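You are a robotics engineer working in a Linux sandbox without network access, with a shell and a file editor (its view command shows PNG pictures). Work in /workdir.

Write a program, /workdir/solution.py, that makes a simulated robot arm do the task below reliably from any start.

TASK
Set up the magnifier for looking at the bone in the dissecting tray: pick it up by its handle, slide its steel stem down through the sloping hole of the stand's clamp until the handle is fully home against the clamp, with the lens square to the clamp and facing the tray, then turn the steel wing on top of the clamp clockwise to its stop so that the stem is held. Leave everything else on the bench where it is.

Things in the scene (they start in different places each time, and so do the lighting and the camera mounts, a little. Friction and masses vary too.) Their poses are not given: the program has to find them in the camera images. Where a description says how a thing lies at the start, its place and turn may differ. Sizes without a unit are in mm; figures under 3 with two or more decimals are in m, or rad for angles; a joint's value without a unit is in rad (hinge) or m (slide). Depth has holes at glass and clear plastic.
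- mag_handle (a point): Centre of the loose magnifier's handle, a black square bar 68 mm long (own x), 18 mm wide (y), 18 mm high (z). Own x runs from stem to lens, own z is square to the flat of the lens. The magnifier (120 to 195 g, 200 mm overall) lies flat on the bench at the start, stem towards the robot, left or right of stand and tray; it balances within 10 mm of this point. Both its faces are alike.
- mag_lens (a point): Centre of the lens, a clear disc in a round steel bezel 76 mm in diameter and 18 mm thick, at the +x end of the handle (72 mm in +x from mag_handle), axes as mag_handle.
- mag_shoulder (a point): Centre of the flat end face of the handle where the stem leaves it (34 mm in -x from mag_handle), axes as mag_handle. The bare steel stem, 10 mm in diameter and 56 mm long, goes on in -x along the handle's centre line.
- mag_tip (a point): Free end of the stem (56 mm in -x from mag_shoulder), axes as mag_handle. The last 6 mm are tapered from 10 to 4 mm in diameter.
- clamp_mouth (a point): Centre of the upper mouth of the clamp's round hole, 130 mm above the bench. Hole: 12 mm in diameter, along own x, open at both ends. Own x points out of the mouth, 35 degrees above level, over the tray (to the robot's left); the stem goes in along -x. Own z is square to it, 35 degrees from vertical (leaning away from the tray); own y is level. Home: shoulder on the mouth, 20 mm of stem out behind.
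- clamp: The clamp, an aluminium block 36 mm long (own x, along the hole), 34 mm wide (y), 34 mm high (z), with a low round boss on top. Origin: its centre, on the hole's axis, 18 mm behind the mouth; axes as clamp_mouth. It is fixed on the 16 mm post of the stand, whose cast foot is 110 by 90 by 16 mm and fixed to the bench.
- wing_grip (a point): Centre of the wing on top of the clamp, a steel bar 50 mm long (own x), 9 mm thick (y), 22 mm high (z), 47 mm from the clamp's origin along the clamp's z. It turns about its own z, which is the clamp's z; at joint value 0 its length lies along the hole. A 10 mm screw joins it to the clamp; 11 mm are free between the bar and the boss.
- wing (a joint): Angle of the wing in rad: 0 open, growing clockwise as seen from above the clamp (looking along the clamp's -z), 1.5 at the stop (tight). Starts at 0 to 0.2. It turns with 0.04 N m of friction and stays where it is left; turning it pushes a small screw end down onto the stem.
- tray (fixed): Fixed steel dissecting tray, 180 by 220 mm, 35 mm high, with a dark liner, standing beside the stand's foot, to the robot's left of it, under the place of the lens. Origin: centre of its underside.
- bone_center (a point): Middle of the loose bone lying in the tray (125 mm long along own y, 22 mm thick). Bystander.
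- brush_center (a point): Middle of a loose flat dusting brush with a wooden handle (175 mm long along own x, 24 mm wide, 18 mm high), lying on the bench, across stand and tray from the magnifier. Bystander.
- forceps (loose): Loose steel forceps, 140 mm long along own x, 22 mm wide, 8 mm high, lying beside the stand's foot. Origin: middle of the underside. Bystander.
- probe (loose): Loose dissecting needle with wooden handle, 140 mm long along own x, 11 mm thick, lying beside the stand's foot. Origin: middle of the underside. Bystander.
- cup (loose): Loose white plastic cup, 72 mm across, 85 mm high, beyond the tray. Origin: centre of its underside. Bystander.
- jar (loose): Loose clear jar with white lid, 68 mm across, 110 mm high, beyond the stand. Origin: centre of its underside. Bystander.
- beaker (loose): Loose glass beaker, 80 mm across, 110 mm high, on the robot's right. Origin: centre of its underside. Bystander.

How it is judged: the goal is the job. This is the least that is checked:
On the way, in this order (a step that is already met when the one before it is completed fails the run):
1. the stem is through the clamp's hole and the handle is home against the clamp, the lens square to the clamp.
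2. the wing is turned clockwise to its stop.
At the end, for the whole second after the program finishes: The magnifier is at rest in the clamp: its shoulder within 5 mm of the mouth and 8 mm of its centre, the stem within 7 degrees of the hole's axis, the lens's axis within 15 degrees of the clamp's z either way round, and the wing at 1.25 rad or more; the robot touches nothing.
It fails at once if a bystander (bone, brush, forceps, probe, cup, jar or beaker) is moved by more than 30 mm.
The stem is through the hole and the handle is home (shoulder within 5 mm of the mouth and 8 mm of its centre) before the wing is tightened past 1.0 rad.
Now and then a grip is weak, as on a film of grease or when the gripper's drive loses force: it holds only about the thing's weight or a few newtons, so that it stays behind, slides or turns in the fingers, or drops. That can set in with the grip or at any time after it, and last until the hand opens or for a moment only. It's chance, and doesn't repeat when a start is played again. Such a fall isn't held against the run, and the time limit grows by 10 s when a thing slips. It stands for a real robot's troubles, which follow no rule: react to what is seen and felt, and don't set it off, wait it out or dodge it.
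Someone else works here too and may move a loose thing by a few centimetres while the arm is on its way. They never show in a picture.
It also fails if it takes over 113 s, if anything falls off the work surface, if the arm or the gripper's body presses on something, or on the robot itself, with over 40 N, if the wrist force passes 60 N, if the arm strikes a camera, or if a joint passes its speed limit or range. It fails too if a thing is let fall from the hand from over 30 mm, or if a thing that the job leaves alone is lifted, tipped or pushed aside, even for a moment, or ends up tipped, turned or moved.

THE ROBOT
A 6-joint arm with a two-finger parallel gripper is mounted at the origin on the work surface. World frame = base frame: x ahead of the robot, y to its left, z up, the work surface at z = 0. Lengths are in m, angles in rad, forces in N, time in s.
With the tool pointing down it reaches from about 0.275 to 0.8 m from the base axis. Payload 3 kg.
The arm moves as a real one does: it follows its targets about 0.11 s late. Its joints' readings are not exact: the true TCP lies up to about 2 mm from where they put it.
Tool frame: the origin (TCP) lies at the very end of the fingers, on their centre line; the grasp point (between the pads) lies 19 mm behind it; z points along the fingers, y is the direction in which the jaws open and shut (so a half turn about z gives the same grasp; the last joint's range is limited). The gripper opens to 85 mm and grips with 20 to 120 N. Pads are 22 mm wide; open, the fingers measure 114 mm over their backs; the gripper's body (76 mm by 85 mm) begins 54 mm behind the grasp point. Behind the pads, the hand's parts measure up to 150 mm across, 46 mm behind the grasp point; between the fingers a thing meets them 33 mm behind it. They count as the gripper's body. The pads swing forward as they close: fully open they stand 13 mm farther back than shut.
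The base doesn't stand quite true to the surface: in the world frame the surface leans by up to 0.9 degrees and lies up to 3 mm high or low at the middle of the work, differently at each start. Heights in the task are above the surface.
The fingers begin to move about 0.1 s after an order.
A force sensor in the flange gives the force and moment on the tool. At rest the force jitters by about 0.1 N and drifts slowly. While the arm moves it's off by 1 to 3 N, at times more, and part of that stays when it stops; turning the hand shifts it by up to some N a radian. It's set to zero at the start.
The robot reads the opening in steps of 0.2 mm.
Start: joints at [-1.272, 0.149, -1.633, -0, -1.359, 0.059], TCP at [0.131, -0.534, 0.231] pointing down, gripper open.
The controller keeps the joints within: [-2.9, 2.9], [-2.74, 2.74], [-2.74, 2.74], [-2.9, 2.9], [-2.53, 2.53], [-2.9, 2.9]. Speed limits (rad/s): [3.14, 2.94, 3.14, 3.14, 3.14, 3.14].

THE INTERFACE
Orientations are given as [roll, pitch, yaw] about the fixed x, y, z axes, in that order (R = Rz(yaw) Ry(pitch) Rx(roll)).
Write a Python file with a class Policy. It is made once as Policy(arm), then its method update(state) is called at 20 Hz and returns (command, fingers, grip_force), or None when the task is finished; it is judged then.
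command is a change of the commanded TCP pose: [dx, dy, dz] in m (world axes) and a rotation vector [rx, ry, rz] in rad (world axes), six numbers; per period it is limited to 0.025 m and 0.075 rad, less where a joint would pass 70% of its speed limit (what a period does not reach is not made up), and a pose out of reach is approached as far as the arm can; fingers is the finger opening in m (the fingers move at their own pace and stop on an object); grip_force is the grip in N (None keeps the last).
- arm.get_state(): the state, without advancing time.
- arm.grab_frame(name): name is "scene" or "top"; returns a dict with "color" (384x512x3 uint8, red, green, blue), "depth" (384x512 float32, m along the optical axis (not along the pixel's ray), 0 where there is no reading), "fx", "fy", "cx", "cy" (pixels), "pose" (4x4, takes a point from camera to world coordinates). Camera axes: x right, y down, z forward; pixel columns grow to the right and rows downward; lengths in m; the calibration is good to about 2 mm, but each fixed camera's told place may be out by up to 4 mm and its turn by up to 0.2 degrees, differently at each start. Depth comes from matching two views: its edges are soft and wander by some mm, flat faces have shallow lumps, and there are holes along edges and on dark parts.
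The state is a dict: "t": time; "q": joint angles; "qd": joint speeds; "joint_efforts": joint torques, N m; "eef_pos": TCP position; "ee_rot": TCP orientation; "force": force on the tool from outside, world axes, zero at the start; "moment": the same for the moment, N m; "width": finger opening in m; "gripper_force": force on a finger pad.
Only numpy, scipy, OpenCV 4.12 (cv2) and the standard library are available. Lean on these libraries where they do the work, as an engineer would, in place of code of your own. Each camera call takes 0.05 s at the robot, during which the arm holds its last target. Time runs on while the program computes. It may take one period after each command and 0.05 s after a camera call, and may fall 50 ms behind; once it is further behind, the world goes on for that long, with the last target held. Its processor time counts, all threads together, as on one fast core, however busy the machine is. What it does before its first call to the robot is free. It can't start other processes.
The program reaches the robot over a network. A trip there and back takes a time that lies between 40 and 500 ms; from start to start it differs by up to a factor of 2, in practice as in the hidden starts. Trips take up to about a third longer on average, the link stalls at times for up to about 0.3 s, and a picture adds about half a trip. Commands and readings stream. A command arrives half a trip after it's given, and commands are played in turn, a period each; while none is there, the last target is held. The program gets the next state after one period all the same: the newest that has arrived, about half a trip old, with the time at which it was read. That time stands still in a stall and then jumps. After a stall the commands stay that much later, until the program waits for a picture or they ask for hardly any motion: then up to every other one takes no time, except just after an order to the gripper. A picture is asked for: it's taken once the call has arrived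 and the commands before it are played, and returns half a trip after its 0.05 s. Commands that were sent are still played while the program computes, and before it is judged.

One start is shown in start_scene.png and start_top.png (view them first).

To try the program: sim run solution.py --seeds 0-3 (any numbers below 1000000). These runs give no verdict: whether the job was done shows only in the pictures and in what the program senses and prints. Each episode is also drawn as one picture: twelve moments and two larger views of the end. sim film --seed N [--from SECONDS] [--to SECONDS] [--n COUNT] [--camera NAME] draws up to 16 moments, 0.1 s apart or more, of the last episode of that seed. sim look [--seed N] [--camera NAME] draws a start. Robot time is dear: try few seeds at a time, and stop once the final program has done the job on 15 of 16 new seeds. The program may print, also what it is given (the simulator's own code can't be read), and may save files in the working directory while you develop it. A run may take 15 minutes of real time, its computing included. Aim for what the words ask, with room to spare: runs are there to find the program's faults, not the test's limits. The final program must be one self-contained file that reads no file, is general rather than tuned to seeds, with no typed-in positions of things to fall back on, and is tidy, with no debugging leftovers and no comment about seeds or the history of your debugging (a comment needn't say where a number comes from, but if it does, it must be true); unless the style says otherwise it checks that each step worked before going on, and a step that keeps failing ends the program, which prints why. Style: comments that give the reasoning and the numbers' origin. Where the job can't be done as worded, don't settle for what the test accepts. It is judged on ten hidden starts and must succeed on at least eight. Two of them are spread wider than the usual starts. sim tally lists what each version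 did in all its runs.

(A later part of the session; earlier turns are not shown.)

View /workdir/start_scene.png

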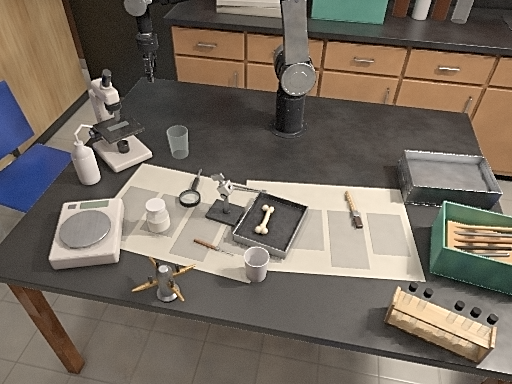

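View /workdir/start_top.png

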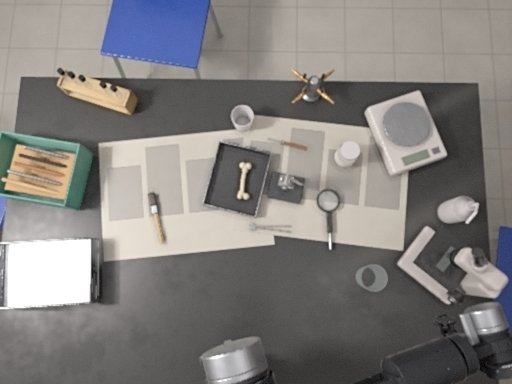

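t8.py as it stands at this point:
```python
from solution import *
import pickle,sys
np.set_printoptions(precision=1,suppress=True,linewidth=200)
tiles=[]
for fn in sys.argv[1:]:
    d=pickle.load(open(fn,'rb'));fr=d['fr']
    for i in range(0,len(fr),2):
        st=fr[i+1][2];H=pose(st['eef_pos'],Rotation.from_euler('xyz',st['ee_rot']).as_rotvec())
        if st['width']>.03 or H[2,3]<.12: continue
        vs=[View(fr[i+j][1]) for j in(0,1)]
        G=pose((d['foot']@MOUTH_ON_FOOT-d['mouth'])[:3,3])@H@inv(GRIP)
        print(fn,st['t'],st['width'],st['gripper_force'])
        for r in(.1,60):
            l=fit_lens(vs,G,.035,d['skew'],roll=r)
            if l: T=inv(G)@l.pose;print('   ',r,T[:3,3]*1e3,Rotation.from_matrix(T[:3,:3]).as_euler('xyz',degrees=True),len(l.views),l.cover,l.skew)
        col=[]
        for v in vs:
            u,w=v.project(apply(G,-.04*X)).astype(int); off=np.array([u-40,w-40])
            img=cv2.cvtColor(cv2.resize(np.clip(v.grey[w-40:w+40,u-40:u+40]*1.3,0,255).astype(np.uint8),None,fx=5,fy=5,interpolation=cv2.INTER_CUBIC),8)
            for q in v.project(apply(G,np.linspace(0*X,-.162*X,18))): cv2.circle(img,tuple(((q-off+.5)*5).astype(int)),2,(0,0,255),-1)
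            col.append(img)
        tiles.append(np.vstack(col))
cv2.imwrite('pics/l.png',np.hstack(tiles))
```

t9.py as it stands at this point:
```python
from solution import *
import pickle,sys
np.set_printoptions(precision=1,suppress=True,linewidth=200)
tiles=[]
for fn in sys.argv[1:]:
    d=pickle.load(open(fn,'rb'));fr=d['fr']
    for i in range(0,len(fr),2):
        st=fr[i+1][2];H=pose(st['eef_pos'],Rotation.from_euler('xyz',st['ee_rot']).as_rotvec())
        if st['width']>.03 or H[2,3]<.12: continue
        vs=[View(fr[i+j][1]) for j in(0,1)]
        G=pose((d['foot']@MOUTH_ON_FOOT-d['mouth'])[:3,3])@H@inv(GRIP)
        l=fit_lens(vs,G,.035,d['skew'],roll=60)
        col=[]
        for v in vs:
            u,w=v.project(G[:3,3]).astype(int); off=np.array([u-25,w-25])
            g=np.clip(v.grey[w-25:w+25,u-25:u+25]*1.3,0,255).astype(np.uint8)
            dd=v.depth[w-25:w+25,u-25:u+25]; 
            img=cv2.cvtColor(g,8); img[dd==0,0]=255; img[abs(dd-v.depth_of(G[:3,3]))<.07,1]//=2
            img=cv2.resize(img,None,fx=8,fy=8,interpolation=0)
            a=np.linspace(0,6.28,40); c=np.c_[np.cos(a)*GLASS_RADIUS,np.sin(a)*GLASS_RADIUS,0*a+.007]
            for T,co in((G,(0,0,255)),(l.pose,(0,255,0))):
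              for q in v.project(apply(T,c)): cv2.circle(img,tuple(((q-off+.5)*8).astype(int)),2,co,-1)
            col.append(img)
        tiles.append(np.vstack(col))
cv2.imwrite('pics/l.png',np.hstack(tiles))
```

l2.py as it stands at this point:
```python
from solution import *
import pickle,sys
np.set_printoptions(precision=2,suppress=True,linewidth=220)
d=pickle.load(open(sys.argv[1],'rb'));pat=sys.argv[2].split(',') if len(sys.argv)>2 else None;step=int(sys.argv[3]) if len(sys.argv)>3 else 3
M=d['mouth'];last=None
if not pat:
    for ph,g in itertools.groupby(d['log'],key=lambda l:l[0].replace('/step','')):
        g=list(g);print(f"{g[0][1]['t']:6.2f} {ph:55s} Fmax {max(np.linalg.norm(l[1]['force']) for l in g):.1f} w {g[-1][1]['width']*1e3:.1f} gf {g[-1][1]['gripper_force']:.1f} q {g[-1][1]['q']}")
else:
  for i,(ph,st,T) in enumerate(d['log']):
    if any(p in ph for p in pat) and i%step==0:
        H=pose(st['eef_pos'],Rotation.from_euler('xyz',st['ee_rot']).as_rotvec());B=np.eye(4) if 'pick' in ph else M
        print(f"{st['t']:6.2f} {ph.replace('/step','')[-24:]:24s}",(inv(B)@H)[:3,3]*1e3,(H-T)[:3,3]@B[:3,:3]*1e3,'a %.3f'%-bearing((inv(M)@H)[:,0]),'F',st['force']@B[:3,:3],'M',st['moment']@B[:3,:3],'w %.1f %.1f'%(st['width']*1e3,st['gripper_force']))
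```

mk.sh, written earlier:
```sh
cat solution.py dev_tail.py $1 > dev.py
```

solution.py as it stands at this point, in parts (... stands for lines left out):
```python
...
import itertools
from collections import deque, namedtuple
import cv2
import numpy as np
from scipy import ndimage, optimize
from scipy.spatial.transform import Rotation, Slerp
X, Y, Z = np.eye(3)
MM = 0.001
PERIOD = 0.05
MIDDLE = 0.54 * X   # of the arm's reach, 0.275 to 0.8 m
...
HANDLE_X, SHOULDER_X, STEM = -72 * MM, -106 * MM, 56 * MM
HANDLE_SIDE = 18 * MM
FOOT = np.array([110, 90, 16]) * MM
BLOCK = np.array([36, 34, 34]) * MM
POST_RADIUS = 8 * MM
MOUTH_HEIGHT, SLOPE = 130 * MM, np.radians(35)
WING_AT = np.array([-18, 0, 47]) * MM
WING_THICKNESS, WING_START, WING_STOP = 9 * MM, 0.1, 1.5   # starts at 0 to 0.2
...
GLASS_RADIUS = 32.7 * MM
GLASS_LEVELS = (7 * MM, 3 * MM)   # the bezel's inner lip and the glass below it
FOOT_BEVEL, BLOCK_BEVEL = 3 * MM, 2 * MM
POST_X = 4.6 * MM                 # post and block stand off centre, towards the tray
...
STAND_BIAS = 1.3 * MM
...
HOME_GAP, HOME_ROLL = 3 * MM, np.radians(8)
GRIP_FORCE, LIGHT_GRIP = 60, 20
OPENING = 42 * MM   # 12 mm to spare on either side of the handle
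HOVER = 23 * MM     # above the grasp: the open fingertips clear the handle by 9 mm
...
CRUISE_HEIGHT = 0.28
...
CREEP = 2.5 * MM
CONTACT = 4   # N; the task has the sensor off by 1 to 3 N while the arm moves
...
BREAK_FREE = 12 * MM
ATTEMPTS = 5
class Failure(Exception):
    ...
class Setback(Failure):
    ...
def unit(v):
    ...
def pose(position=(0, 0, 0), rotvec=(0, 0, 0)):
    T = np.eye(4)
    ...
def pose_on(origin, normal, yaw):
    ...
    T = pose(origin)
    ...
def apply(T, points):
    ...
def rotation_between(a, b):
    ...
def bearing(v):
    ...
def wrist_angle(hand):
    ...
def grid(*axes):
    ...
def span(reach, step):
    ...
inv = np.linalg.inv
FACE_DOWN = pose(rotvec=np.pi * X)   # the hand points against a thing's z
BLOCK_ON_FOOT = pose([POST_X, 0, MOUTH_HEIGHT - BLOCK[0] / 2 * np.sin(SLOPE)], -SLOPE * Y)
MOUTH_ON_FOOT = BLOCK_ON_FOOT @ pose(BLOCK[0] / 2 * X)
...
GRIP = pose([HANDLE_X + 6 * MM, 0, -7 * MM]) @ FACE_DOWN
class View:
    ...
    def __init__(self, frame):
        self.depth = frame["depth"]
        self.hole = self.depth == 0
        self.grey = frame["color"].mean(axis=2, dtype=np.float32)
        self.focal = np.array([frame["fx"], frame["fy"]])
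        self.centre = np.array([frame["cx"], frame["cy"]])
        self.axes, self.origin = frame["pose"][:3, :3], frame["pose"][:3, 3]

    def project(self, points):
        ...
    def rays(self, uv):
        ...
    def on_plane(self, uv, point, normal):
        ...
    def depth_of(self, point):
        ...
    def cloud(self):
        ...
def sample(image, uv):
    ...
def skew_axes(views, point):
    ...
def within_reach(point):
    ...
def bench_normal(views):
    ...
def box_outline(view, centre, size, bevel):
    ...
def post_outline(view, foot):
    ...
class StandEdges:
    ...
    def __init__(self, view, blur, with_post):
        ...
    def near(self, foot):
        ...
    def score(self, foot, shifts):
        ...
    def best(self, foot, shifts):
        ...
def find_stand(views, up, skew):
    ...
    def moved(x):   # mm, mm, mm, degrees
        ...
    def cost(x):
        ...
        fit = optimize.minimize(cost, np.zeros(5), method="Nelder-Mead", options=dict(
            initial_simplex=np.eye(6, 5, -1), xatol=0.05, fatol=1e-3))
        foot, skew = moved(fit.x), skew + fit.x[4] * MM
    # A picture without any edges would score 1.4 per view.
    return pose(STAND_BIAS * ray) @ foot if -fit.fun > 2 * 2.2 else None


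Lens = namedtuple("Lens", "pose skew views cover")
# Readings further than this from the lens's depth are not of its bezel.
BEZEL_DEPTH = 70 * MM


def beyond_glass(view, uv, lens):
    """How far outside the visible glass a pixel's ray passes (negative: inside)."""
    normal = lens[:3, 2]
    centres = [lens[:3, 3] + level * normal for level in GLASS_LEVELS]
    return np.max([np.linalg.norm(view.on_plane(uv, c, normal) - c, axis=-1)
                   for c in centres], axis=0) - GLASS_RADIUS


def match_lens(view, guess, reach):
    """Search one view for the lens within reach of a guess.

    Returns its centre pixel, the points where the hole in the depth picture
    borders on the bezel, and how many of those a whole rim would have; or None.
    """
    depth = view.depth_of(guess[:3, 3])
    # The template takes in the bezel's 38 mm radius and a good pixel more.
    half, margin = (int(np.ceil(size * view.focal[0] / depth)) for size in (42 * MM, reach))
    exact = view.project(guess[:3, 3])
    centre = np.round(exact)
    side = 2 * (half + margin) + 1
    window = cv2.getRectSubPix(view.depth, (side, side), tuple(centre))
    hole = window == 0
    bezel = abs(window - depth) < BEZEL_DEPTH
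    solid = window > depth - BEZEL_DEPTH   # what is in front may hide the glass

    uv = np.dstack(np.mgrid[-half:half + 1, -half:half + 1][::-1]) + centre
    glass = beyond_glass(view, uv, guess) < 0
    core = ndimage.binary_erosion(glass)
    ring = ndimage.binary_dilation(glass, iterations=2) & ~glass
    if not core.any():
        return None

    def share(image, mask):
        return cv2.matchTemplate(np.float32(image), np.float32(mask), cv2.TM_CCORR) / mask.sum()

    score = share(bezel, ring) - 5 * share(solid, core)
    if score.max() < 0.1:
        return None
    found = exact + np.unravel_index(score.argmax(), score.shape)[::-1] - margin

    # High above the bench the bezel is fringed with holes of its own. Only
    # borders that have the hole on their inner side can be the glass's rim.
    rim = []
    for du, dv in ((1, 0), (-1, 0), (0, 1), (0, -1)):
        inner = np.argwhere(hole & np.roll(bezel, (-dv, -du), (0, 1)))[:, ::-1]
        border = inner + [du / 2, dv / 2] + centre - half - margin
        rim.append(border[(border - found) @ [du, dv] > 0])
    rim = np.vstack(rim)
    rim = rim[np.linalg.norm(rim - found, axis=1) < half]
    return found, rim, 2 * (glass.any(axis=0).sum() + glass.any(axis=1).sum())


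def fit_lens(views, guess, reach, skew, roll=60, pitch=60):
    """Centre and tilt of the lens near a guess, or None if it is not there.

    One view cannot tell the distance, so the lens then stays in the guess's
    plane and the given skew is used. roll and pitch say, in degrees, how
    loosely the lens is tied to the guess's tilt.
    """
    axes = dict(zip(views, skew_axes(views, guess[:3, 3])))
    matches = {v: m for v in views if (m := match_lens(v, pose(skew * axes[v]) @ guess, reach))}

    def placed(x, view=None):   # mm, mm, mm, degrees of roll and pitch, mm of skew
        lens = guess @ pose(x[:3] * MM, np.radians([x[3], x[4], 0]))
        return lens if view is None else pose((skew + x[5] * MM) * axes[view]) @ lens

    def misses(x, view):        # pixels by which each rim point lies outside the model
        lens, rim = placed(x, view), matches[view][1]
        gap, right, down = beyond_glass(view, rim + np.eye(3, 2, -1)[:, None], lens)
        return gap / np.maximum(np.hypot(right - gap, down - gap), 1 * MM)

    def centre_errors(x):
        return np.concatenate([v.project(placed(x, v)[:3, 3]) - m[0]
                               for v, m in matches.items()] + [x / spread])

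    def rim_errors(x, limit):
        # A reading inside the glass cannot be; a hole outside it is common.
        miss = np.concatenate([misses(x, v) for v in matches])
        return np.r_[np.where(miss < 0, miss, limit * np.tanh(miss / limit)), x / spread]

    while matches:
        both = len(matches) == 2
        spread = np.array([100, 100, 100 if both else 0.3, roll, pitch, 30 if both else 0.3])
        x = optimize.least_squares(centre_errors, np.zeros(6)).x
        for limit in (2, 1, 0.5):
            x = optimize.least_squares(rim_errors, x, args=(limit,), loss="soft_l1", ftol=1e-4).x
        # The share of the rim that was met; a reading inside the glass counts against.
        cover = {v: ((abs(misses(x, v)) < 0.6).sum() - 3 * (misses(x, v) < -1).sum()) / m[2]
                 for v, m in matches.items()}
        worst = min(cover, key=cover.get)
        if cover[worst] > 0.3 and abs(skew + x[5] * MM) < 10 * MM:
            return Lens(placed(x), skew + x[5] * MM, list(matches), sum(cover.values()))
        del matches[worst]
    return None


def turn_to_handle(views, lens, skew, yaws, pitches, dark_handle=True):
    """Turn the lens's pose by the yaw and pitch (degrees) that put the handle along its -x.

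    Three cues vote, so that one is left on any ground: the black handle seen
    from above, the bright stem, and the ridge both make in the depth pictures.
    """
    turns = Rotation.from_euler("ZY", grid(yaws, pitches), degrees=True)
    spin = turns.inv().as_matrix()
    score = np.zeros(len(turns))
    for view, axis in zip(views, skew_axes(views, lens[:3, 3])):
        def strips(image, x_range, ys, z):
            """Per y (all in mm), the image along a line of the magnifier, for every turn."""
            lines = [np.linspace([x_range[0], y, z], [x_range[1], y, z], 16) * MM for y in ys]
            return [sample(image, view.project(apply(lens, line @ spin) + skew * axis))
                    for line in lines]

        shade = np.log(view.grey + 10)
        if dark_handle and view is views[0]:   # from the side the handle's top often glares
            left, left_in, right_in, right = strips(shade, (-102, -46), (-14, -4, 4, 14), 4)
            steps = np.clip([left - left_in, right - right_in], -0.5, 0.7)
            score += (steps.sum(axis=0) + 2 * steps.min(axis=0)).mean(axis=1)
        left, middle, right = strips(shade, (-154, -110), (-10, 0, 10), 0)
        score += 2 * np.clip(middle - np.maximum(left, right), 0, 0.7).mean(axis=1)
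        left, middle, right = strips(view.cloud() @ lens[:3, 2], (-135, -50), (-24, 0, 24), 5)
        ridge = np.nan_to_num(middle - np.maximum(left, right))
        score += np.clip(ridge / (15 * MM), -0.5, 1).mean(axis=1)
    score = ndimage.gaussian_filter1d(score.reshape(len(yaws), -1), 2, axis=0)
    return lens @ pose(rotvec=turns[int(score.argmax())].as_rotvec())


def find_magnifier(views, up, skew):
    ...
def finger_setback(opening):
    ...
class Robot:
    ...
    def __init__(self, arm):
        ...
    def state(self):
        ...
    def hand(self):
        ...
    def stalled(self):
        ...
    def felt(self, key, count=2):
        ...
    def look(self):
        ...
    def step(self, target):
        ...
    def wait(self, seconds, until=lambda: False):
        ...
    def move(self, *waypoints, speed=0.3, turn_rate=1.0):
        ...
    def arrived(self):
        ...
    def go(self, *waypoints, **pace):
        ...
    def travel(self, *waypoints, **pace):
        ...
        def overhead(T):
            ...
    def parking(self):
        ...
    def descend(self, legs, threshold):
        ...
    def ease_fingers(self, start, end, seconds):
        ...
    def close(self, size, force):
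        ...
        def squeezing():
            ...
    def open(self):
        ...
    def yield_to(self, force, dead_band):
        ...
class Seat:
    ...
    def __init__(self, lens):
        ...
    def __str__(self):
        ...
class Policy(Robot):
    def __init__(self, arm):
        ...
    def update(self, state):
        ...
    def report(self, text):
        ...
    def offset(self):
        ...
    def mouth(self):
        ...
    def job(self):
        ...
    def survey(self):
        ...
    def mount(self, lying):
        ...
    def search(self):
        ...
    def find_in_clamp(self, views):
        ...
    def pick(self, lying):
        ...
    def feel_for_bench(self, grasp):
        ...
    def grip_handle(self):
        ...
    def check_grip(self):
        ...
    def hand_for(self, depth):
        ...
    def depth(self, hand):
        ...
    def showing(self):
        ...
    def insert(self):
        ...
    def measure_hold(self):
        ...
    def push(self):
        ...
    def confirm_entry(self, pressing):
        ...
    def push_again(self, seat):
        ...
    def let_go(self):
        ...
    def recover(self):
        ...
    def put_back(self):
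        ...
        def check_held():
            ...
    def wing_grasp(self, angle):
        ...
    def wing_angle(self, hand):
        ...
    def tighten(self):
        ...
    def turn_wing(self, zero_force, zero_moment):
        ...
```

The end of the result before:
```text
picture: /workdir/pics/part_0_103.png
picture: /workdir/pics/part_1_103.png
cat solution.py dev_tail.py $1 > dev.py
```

```bash
cd /workdir && cat > stop1.py <<'E'
_Q=Policy
class Policy(_Q):
    def measure_hold(s):
        try: super().measure_hold()
        except Setback as e: print(e)
        raise Failure('dev stop')
E
sh mk.sh stop1.py; sim run dev.py --seeds 103; ls -t logs | head -1
```

```text
seed 103: ran (41.97 s, 0.78 s of it while the program computed)
  peaks (forces smoothed over 0.04 s; joint_speed as a share of its limit): {'wrist_N': 19.93, 'joint_speed': 0.25}; upsets: ['magnifier was moved 18 mm at 4.8 s']
  printed:
      7.6 s: the magnifier has been moved
       hold slide [0. 0. 0.] droop -0.0 offset [-0.  -0.   1.4] skew 3.8 bench [ 533.7 -331.8   -2.7]
    the lens is not where the hand should hold it
     40.4 s: giving up: dev stop
    /workdir/logs/r287310_24588.pkl
seed 103 drawn, picture: /workdir/pics/film_57_103.png
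1 run
r287310_24588.pkl
```

```bash
cd /workdir && python3 t8.py logs/r287310_24588.pkl; cp pics/l.png pics/l0.png; python3 t9.py logs/r287310_24588.pkl; python3 l2.py logs/r287310_24588.pkl | head -60
```

View /workdir/pics/l.png

View /workdir/pics/l0.png

```text
logs/r287310_24588.pkl 39.1167 0.016368 58.63115429878235
    0.1 [-0.8 -5.7  0. ] [-0.  -1.9  0. ] 1 0.3939393939393939 0.003848440992437282
    60 [-0.6 -7.7 -0. ] [-2.3 -1.3  0. ] 1 0.3939393939393939 0.003848390393225063
logs/r287310_24588.pkl 40.3833 0.016368 58.632105588912964
    0.1 [-0.8 -5.7  0. ] [-0.  -1.5  0. ] 1 0.4090909090909091 0.0038484990650879693
    60 [-0.8 -7.3  0. ] [-2.  -0.8  0. ] 1 0.42424242424242425 0.0038484074789990313
  0.00 mount/move                                              Fmax 2.0 w 42.0 gf 0.0 q [-1.   -0.25 -1.94  0.   -1.44 -0.27]
  2.90 mount/pick/travel/go/move                               Fmax 3.5 w 42.0 gf 0.0 q [-0.48  0.41 -1.55  0.   -1.18 -0.09]
  5.30 mount/pick/travel/go/wait                               Fmax 2.4 w 42.0 gf 0.0 q [-0.48  0.52 -1.6   0.01 -1.01 -0.09]
  6.30 mount/recover/wait                                      Fmax 1.8 w 42.0 gf 0.0 q [-0.48  0.52 -1.61  0.01 -1.01 -0.09]
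  7.87 mount/recover/move                                      Fmax 2.6 w 42.0 gf 0.0 q [-0.48  0.52 -1.61  0.01 -1.02 -0.09]
  8.67 mount/recover/travel/go/move                            Fmax 3.6 w 42.0 gf 0.0 q [-0.69 -0.24 -1.9   0.01 -1.47 -0.26]
 10.92 mount/recover/travel/go/wait                            Fmax 2.2 w 42.0 gf 0.0 q [-0.81 -0.39 -2.03  0.   -1.51 -0.36]
 11.72 mount/pick/travel/go/move                               Fmax 3.6 w 42.0 gf 0.0 q [-0.51  0.43 -1.52  0.   -1.19 -0.12]
 15.65 mount/pick/travel/go/wait                               Fmax 2.0 w 42.0 gf 0.0 q [-0.51  0.54 -1.57  0.01 -1.02 -0.12]
 16.80 mount/pick/feel_for_bench/descend                       Fmax 5.1 w 42.0 gf 2.2 q [-0.51  0.59 -1.58  0.01 -0.97 -0.12]
 26.52 mount/pick/feel_for_bench/go/move                       Fmax 20.5 w 42.0 gf 0.0 q [-0.51  0.58 -1.58  0.01 -0.98 -0.12]
 27.73 mount/pick/feel_for_bench/go/wait                       Fmax 1.8 w 42.0 gf 0.0 q [-0.51  0.58 -1.58  0.01 -0.98 -0.12]
 28.62 mount/pick/grip_handle/close/ease_fingers               Fmax 1.6 w 19.7 gf 0.2 q [-0.51  0.58 -1.58  0.01 -0.98 -0.12]
 29.62 mount/pick/grip_handle/close/wait                       Fmax 14.6 w 16.4 gf 58.7 q [-0.51  0.58 -1.58  0.01 -0.98 -0.12]
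 30.43 mount/pick/go/move                                      Fmax 3.7 w 16.4 gf 58.6 q [-0.51  0.58 -1.58  0.01 -0.98 -0.12]
 31.32 mount/pick/go/wait                                      Fmax 4.0 w 16.4 gf 58.6 q [-0.51  0.55 -1.58  0.01 -1.01 -0.12]
 31.62 mount/insert/travel/go/move                             Fmax 5.7 w 16.4 gf 58.6 q [-0.09  0.09 -1.72  0.62 -1.39 -1.77]
 37.25 mount/insert/travel/go/wait                             Fmax 5.3 w 16.4 gf 58.6 q [-0.13  0.16 -1.77  0.63 -1.33 -1.87]
 37.85                                                         Fmax 3.6 w 16.4 gf 58.6 q [-0.13  0.16 -1.77  0.63 -1.33 -1.87]
```

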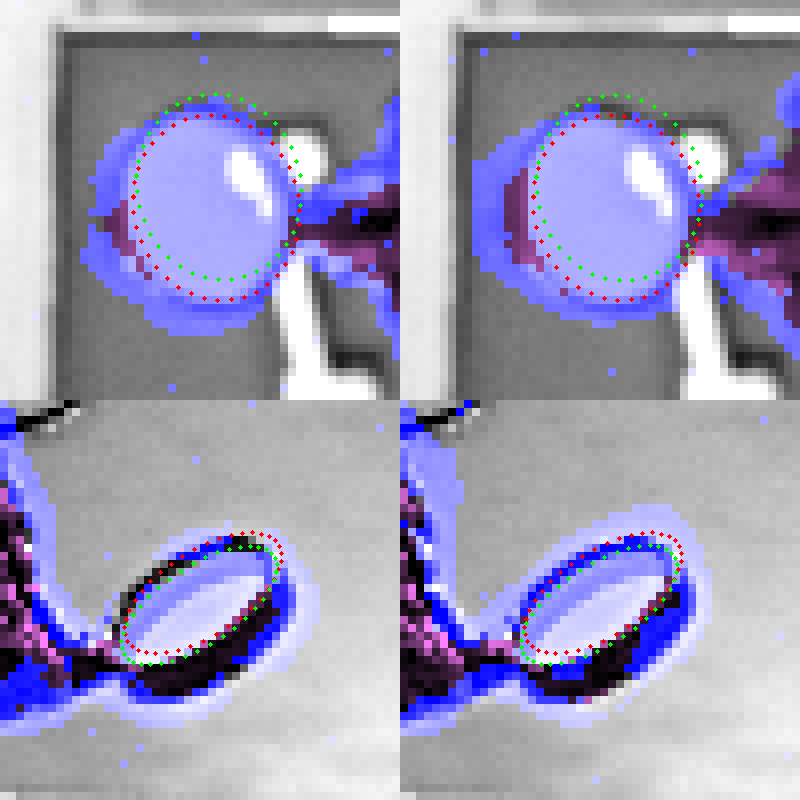

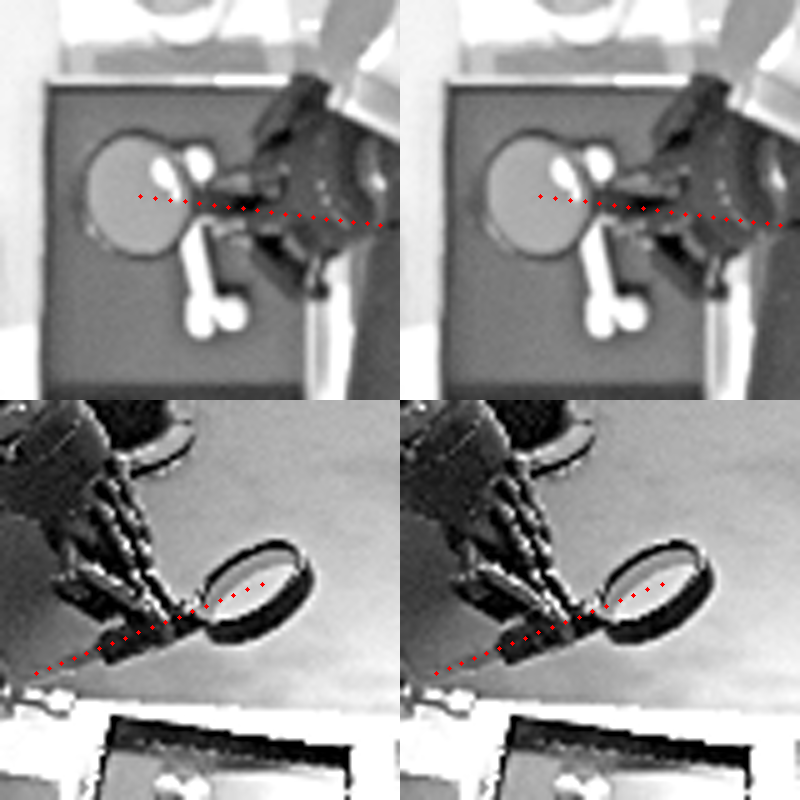

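```bash
cd /workdir && cat > t10.py <<'E'
from solution import *
import pickle,glob,os
np.set_printoptions(precision=1,suppress=True,linewidth=200)
out=[];seen=set()
for fn in sorted(glob.glob('logs/*.pkl')+glob.glob('old/*.pkl'),key=os.path.getmtime,reverse=True):
    try: d=pickle.load(open(fn,'rb'));fr=d['fr'];d['foot'],d['mouth'],d['skew']
    except Exception as e: continue
    key=os.path.basename(fn).split('_')[0]
    if key in seen: continue
    for i in range(0,len(fr)-1,2):
        st=fr[i+1][2];H=pose(st['eef_pos'],Rotation.from_euler('xyz',st['ee_rot']).as_rotvec())
        if not .012<st['width']<.02 or H[2,3]<.15: continue
        G=pose((d['foot']@MOUTH_ON_FOOT-d['mouth'])[:3,3])@H@inv(GRIP)
        out.append(dict(key=key,fr=[fr[i+j][1] for j in(0,1)],G=G,skew=d['skew'],H=H,foot=d['foot'],mouth=d['mouth'])); seen.add(key); break
pickle.dump(out,open('data/hand.pkl','wb'))
tiles=[]
for o in out:
    vs=[View(f) for f in o['fr']];G=o['G']
    l=fit_lens(vs,G,.035,o['skew'],roll=.1)
    ang=[np.degrees(np.arccos(unit(v.origin-G[:3,3])@G[:3,2])) for v in vs]
    cov=[(lambda l:l.cover if l else 0)(fit_lens([v],G,.035,o['skew'],roll=.1)) for v in vs]
    print(o['key'],np.round(ang),np.round(np.array(cov)*100),l and (len(l.views),round(l.cover,2)))
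    col=[]
    for v,f in zip(vs,o['fr']):
        u,w=v.project(G[:3,3]).astype(int)
        c=np.clip(f['color'][w-22:w+22,u-22:u+22,::-1]*1.3,0,255).astype(np.uint8); h=c.copy(); h[v.hole[w-22:w+22,u-22:u+22],0]=255
        col+=[cv2.resize(x,None,fx=4,fy=4,interpolation=0) for x in(c,h)]
    tiles.append(np.vstack(col))
while len(tiles)%11: tiles.append(tiles[0]*0)
cv2.imwrite('pics/l.png',np.vstack([np.hstack(tiles[i:i+11]) for i in range(0,len(tiles),11)]))
E
python3 t10.py
```

View /workdir/pics/l.png

```text
r287310 [29. 61.] [ 0. 39.] (1, np.float64(0.39))
r335347 [32. 63.] [33. 64.] (1, np.float64(0.33))
r274490 [39. 65.] [58. 59.] (2, np.float64(1.15))
r289272 [37. 65.] [66. 55.] (2, np.float64(1.2))
r296771 [38. 67.] [ 0. 55.] (1, np.float64(0.55))
r300565 [37. 66.] [57. 55.] (2, np.float64(1.09))
r326015 [31. 64.] [66. 58.] (2, np.float64(1.24))
r301082 [30. 64.] [63. 58.] (2, np.float64(1.21))
r300256 [38. 66.] [65. 47.] (2, np.float64(1.13))
r280559 [30. 64.] [67. 64.] (2, np.float64(1.3))
r313413 [28. 65.] [59. 42.] (2, np.float64(1.05))
r308116 [32. 60.] [72. 70.] (2, np.float64(1.41))
r283659 [30. 64.] [44. 48.] (2, np.float64(0.9))
r292525 [40. 67.] [68. 77.] (2, np.float64(1.42))
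r296707 [32. 63.] [54. 61.] (2, np.float64(1.15))
r317307 [36. 63.] [46. 70.] (2, np.float64(1.17))
r319357 [35. 66.] [63. 75.] (2, np.float64(1.35))
r264855 [29. 70.] [48. 50.] (2, np.float64(0.96))
r292749 [36. 69.] [72. 47.] (2, np.float64(1.17))
r293098 [25. 66.] [47. 45.] (2, np.float64(0.92))
r282055 [30. 71.] [33. 44.] (2, np.float64(0.79))
r288433 [27. 70.] [49. 55.] (2, np.float64(1.03))
r308160 [30. 59.] [76. 62.] (2, np.float64(1.41))
```

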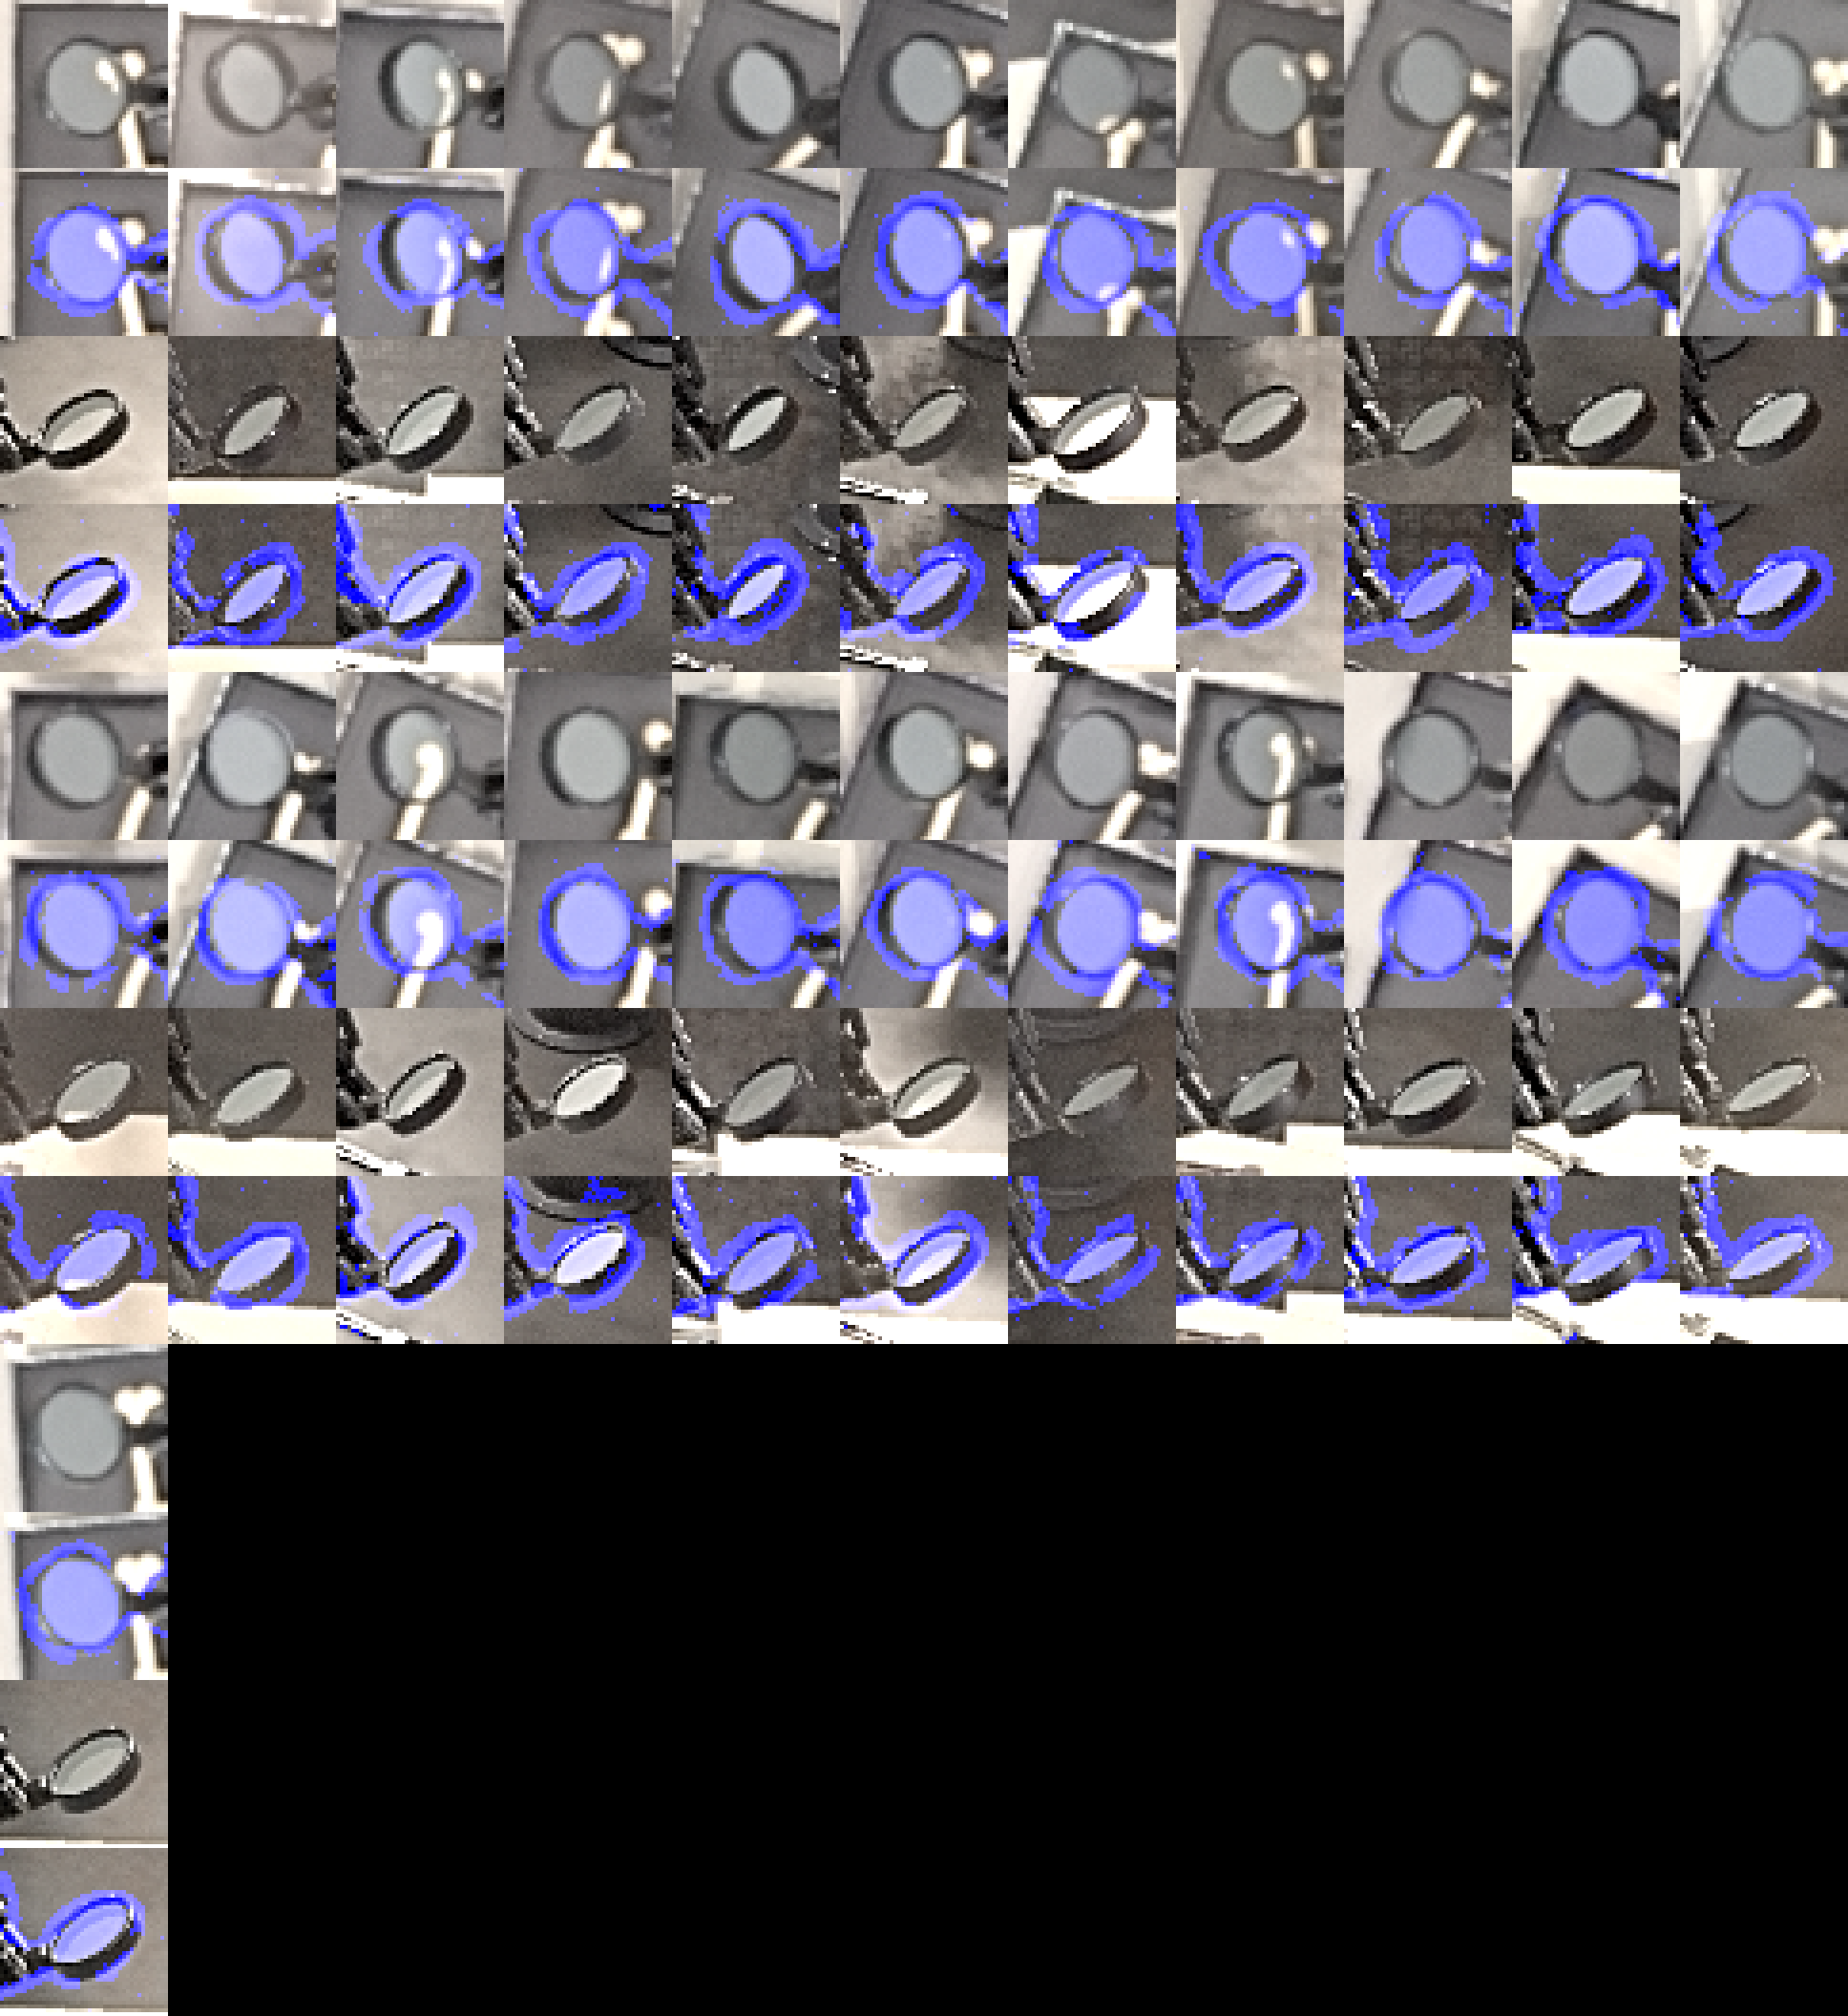

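```bash
cd /workdir && cat t6.py; cat t1.py; ls logs old | wc -l
```

```text
from solution import *
import pickle,sys
np.set_printoptions(precision=1,suppress=True,linewidth=200)
# tip error on entry, from where the hand was and how hard the hole pushed back
for fn in sys.argv[1:]:
    d=pickle.load(open(fn,'rb'));M=d['mouth']
    g=[list(g) for k,g in itertools.groupby(d['log'],key=lambda l:'insert/push' in l[0]) if k]
    if not g: continue
    g=g[-1];P=apply(inv(M),np.array([l[1]['eef_pos'] for l in g]))*1e3;F=np.array([l[1]['force'] for l in g])@M[:3,:3];F-=F[:8].mean(0)
    dep=P[-1,0]+56-P[:,0]
    print(fn,*[f'| {(P[m,1:].mean(0)-P[4:10,1:].mean(0))} F {F[m].mean(0)}' for a,b in((7,13),(25,35),(46,52)) if (m:=(dep>a)&(dep<b)).any()])
from solution import *
import pickle,time,glob
np.set_printoptions(precision=1,suppress=True,linewidth=200)
for k in range(16):
  d=pickle.load(open(f'data/c{k}.pkl','rb'))
  for i in range(2):
    vs=[View(d[n][i]) for n in('top','scene')]
    t=time.time();up=bench_normal(vs);m=find_magnifier(vs,up,0.);t1=time.time()
    f=find_stand(vs,up,m.skew if i else None);t2=time.time()
    print(k,m.pose[:3,3]*1e3,'%.1f'%np.degrees(bearing(m.pose[:,0])),'sk %.1f'%(m.skew*1e3),len(m.views),'%.2f'%m.cover,'|',(f@MOUTH_ON_FOOT)[:3,3]*1e3,'%.1f'%np.degrees(bearing(f[:,0])),'prop %.1f'%(((m.pose-f)[:3,3]@up-.009)*1e3),'t %.2f %.2f'%(t1-t,t2-t1))
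40
```

```bash
cd /workdir && cp solution.py old/v_depth.py && cp solution.py v_depth.py && python3 t1.py > t1_before.txt && python3 - <<'E'
s=open('solution.py').read()
a=s.index('def match_lens('); b=s.index('def turn_to_handle(')
new='''def match_lens(view, guess, reach):
    """Search one view for the lens within reach of a guess; a Match or None."""
    depth = view.depth_of(guess[:3, 3])
    # The template takes in the bezel's 38 mm radius and a good pixel more.
    half, margin = (int(np.ceil(size * view.focal[0] / depth)) for size in (42 * MM, reach))
    exact = view.project(guess[:3, 3])
    centre = np.round(exact)
    side = 2 * (half + margin) + 1
    window = cv2.getRectSubPix(view.depth, (side, side), tuple(centre))
    hole = window == 0
    bezel = abs(window - depth) < BEZEL_DEPTH
    solid = window > depth - BEZEL_DEPTH   # what is in front may hide the glass

    uv = np.dstack(np.mgrid[-half:half + 1, -half:half + 1][::-1]) + centre
    outside = beyond_glass(view, uv, guess)
    glass = outside < 0
    core = ndimage.binary_erosion(glass)
    ring = ndimage.binary_dilation(glass, iterations=2) & ~glass
    if not core.any():
        return None

    def share(image, mask):
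        return cv2.matchTemplate(np.float32(image), np.float32(mask), cv2.TM_CCORR) / abs(mask).sum()

    score = share(bezel, ring) - 5 * share(solid, core)
    # High above the bench the holes along the bezel's edge may swallow all of it.
    # There the grey picture helps: the milky glass is lighter than its bezel.
    raised = guess[2, 3] > 0.1
    if raised:
        outline = glass & ~core
        outward = unit(np.dstack(np.gradient(outside)[::-1])[outline])
        shade = cv2.getRectSubPix(view.shade, (side, side), tuple(centre))
        slope = np.dstack(np.gradient(shade)[::-1])
        slope /= np.linalg.norm(slope, axis=2, keepdims=True) + FAINT
        template = np.zeros(uv.shape)
        template[outline] = -outward
        score += share(slope, template)
    if score.max() < 0.1:
        return None
    found = exact + np.unravel_index(score.argmax(), score.shape)[::-1] - margin

    # Of the borders between hole and bezel, only those that have the hole on
    # their inner side can be the glass's rim.
    rim = []
    for du, dv in ((1, 0), (-1, 0), (0, 1), (0, -1)):
        inner = np.argwhere(hole & np.roll(bezel, (-dv, -du), (0, 1)))[:, ::-1]
        border = inner + [du / 2, dv / 2] + centre - half - margin
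        rim.append(border[(border - found) @ [du, dv] > 0])
    rim = np.vstack(rim)
    rim = rim[np.linalg.norm(rim - found, axis=1) < half]
    whole = 2 * (glass.any(axis=0).sum() + glass.any(axis=1).sum())

    edges = np.empty((0, 2))
    if raised:
        lines = (uv[outline] + found - exact)[:, None] + outward[:, None] * (0.5 + span(2, 0.25))[:, None]
        steps = (sample(view.shade, lines - outward[:, None] / 2)
                 - sample(view.shade, lines + outward[:, None] / 2))
        edges = lines[np.arange(len(lines)), steps.argmax(axis=1)]
    return Match(found, rim, whole, edges)


def fit_lens(views, guess, reach, skew, roll=60, pitch=60):
    """Centre and tilt of the lens near a guess, or None if it is not there.

    One view cannot tell the distance, so the lens then stays in the guess's
    plane and the given skew is used. roll and pitch say, in degrees, how
    loosely the lens is tied to the guess's tilt.
    """
    axes = dict(zip(views, skew_axes(views, guess[:3, 3])))
    matches = {v: m for v in views if (m := match_lens(v, pose(skew * axes[v]) @ guess, reach))}

    def placed(x, view=None):   # mm, mm, mm, degrees of roll and pitch, mm of skew
        lens = guess @ pose(x[:3] * MM, np.radians([x[3], x[4], 0]))
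        return lens if view is None else pose((skew + x[5] * MM) * axes[view]) @ lens

    def misses(x, view):
        """Pixels by which the rim points and the edge points lie outside the model."""
        match = matches[view]
        points = np.vstack([match.rim, match.edges]) + np.eye(3, 2, -1)[:, None]
        gap, right, down = beyond_glass(view, points, placed(x, view))
        return np.split(gap / np.maximum(np.hypot(right - gap, down - gap), 1 * MM), [len(match.rim)])

    def centre_errors(x):
        return np.concatenate([v.project(placed(x, v)[:3, 3]) - m.centre
                               for v, m in matches.items()] + [x / spread])

    def rim_errors(x, limit):
        # A reading inside the glass cannot be; a hole outside it is common.
        rim, edges = map(np.concatenate, zip(*[misses(x, v) for v in matches]))
        return np.r_[WD*np.where(rim < 0, rim, limit * np.tanh(rim / limit)),
                     WG*limit * np.tanh(edges / limit), x / spread]

    def cover(x, view):
        rim, edges = misses(x, view)
        by_depth = ((abs(rim) < 0.6).sum() - 3 * (rim < -1).sum()) / matches[view].whole
        by_grey = (abs(edges) < 0.6).mean() if len(edges) else 0
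        DBG[view]=(by_depth,by_grey,np.median(edges) if len(edges) else 0)
        return max(by_depth, by_grey-.3)

    while matches:
        both = len(matches) == 2
        spread = np.array([100, 100, 100 if both else 0.3, roll, pitch, 30 if both else 0.3])
        x = optimize.least_squares(centre_errors, np.zeros(6)).x
        for limit in (2, 1, 0.5):
            x = optimize.least_squares(rim_errors, x, args=(limit,), loss="soft_l1", ftol=1e-4).x
        covers = {v: cover(x, v) for v in matches}
        worst = min(covers, key=covers.get)
        if covers[worst] > 0.3 and abs(skew + x[5] * MM) < 10 * MM:
            return Lens(placed(x), skew + x[5] * MM, list(matches), sum(covers.values()))
        del matches[worst]
    return None


'''
s=s[:a]+new+s[b:]
s=s.replace('''Lens = namedtuple("Lens", "pose skew views cover")
''','''Lens = namedtuple("Lens", "pose skew views cover")
Match = namedtuple("Match", "centre rim whole edges")
WD=WG=1;DBG={};FAINT=.03
''')
s=s.replace('''        self.focal = np''','''        self.shade = np.log(self.grey + 10)
        self.focal = np''')
open('v_grey.py','w').write(s)
E
cat > t11.py <<'E'
import v_grey as S
from v_grey import *
import pickle,time
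np.set_printoptions(precision=1,suppress=True,linewidth=220)
out=pickle.load(open('data/hand.pkl','rb'))
R={}
for o in out:
    vs=[View(f) for f in o['fr']];G=o['G'];line=o['key']
    for w in((1,0),(0,1),(1,1)):
        S.WD,S.WG=w; S.DBG.clear()
        l=fit_lens(vs,G,.035,o['skew'],roll=.1)
        if l:
            T=inv(G)@l.pose;r=np.r_[T[:3,3]*1e3,Rotation.from_matrix(T[:3,:3]).as_euler('xyz',degrees=True)[1],(l.skew-o['skew'])*1e3]
            line+=' | '+' '.join('%5.1f'%x for x in r)+' v%d'%len(l.views)
            if o['key'] not in('r335347','r296771','r287310'): R.setdefault(w,[]).append(r)
        else: line+=' | None'
    print(line,'  ',*['%.2f %.2f %.2f;'%S.DBG[v] for v in vs if v in S.DBG])
for w in R: print(w,np.mean(R[w],0).round(2).tolist(),np.std(R[w],0).round(2).tolist())
E
python3 t11.py
```

```text
r287310 |  -0.8  -5.7   0.0  -2.0   0.0 v1 |  -1.8  -1.1  -2.5   3.2  -0.8 v2 |  -3.1  -1.2  -2.9  -0.1   0.3 v2    0.21 0.64 0.23; 0.41 0.77 0.26;
r335347 |  -0.6   4.5  -0.0 -23.1   0.0 v1 |   4.7 -11.1  -0.0  -5.4  -0.0 v1 |   0.3   0.0  -6.7 -10.8  -0.2 v2    0.20 0.66 -0.01; 0.58 0.57 0.44;
r274490 |  -1.2   0.2  -3.0  -0.9  -0.1 v2 |   1.5  -1.0  -2.0   2.6  -0.1 v2 |  -0.8  -0.3  -2.6  -0.4  -0.1 v2    0.58 0.36 0.75; 0.57 0.80 0.34;
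r289272 |   6.7  -0.5  -0.8   0.0  -0.1 v2 |   8.4  -1.4   0.1   0.2   0.6 v2 |   7.3  -0.9  -0.5   0.4   0.1 v2    0.65 0.62 -0.00; 0.56 0.82 0.22;
r296771 |   4.7  -5.2  -0.0  -4.3  -0.0 v1 |  -2.7   1.4  -4.3  -1.6   1.4 v2 |  -2.7   0.6  -4.6  -6.3   0.1 v2    -0.10 0.65 0.07; 0.43 0.63 0.38;
r300565 |   3.1  -0.4  -2.4  -1.0  -0.0 v2 |   4.5  -1.2  -1.9   2.6   0.4 v2 |   3.9  -0.7  -2.0  -0.0   0.1 v2    0.56 0.71 0.30; 0.52 0.87 0.24;
r326015 |  -0.3  -0.2  -3.7  -0.5   0.0 v2 |   0.8  -1.3  -3.1   0.9   0.6 v2 |   0.0  -0.6  -3.4  -0.1   0.1 v2    0.64 0.63 0.22; 0.61 0.87 0.19;
r301082 |  -1.5   1.2  -1.0  -0.3  -0.0 v2 |  -0.1  -0.1   0.2   2.9   0.1 v2 |  -1.3   0.8  -0.6   0.6   0.1 v2    0.64 0.65 0.19; 0.60 0.83 0.25;
r300256 |   3.1  -2.5  -2.3  -0.6  -0.0 v2 |   4.4  -2.5  -2.0   2.2  -0.3 v2 |   3.4  -2.6  -2.0  -0.0  -0.0 v2    0.66 0.73 0.22; 0.47 0.85 0.17;
r280559 |   5.3  -0.3  -0.3  -0.4   0.0 v2 |   5.6  -1.5   0.0   3.0   0.6 v2 |   5.4  -0.4  -0.1   0.4  -0.1 v2    0.67 0.55 0.51; 0.64 0.79 0.30;
r313413 |   3.1  -0.9  -2.2  -0.0   0.1 v2 |   4.4  -1.4  -2.6   4.0   0.4 v2 |   3.2  -1.0  -2.1   0.4   0.1 v2    0.59 0.66 0.16; 0.45 0.85 0.18;
r308116 |   6.2   0.0  -3.5  -0.6   0.0 v2 |   5.5  -0.2  -5.4   6.0   0.6 v2 |   6.2   0.0  -3.3  -0.1   0.0 v2    0.72 0.67 0.29; 0.71 0.82 0.23;
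r283659 |  -0.4   0.9  -5.7  -0.0   0.0 v2 |  -0.9   1.9  -6.1   2.4   0.7 v2 |  -0.9   1.4  -5.9   0.8   0.1 v2    0.43 0.51 0.46; 0.48 0.88 0.23;
r292525 |   4.4  -0.7   1.3  -0.9   0.1 v2 |   2.6   1.3   0.0   3.2   0.0 v1 |   4.3  -1.0   1.4  -0.2   0.2 v2    0.66 0.30 0.70; 0.79 0.76 0.41;
r296707 |   0.9  -0.6   1.5   0.1  -0.0 v2 |   2.4  -1.4   1.6   5.6  -0.1 v2 |   1.0  -1.0   1.7   0.8  -0.1 v2    0.54 0.59 0.38; 0.61 0.68 0.34;
r317307 |   2.0  -0.1  -2.9  -1.6   0.2 v2 |   1.8  -1.6  -2.3   1.1   0.8 v2 |   2.0  -0.6  -2.6  -0.8   0.2 v2    0.46 0.71 0.31; 0.74 0.86 0.21;
r319357 |   4.2  -0.1  -1.6  -0.4   0.0 v2 |   5.9  -1.4  -0.6   2.1   0.7 v2 |   4.4  -0.4  -1.4   0.0   0.1 v2    0.61 0.70 0.23; 0.73 0.85 0.18;
r264855 |   1.3   0.2  -1.6   0.6   0.1 v2 |   2.2   0.3  -1.3   1.2   0.1 v2 |   1.6   0.2  -1.5   0.8   0.1 v2    0.47 0.80 0.11; 0.50 0.87 0.07;
r292749 |   3.1   0.2   1.9  -0.2   0.0 v2 |   5.4   0.7   0.5   0.9   3.3 v2 |   3.2  -0.1   2.1   0.5   0.2 v2    0.73 0.42 0.29; 0.45 0.80 0.14;
r293098 |   0.1  -0.2  -0.5  -0.7   0.0 v2 |   1.3  -1.2   0.1   3.0   0.1 v2 |   0.5  -0.8  -0.0   0.3   0.2 v2    0.47 0.68 0.20; 0.48 0.80 0.34;
r282055 |   4.1   0.3  -1.3  -0.9   0.0 v2 |   4.4  -1.4  -1.1   0.6   0.7 v2 |   4.6  -0.6  -1.1  -0.6   0.2 v2    0.33 0.80 0.22; 0.45 0.71 0.24;
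r288433 |   1.6  -0.1  -0.2  -1.2  -0.0 v2 |   2.3  -0.4   0.4   1.3  -0.1 v2 |   1.6  -0.1  -0.0  -0.3  -0.0 v2    0.49 0.71 0.33; 0.61 0.90 0.23;
r308160 |   3.8   1.4  -3.8   0.1  -0.0 v2 |   3.9   0.2  -2.5   2.8  -0.9 v2 |   4.0   1.2  -3.6   0.3  -0.1 v2    0.77 0.57 0.43; 0.63 0.77 0.18;
(1, 0) [2.47, -0.11, -1.62, -0.47, 0.02] [2.33, 0.8, 1.89, 0.51, 0.06]
(0, 1) [3.3, -0.68, -1.4, 2.43, 0.41] [2.24, 1.09, 1.9, 1.49, 0.78]
(1, 1) [2.68, -0.36, -1.38, 0.14, 0.07] [2.38, 0.85, 1.92, 0.45, 0.1]
```

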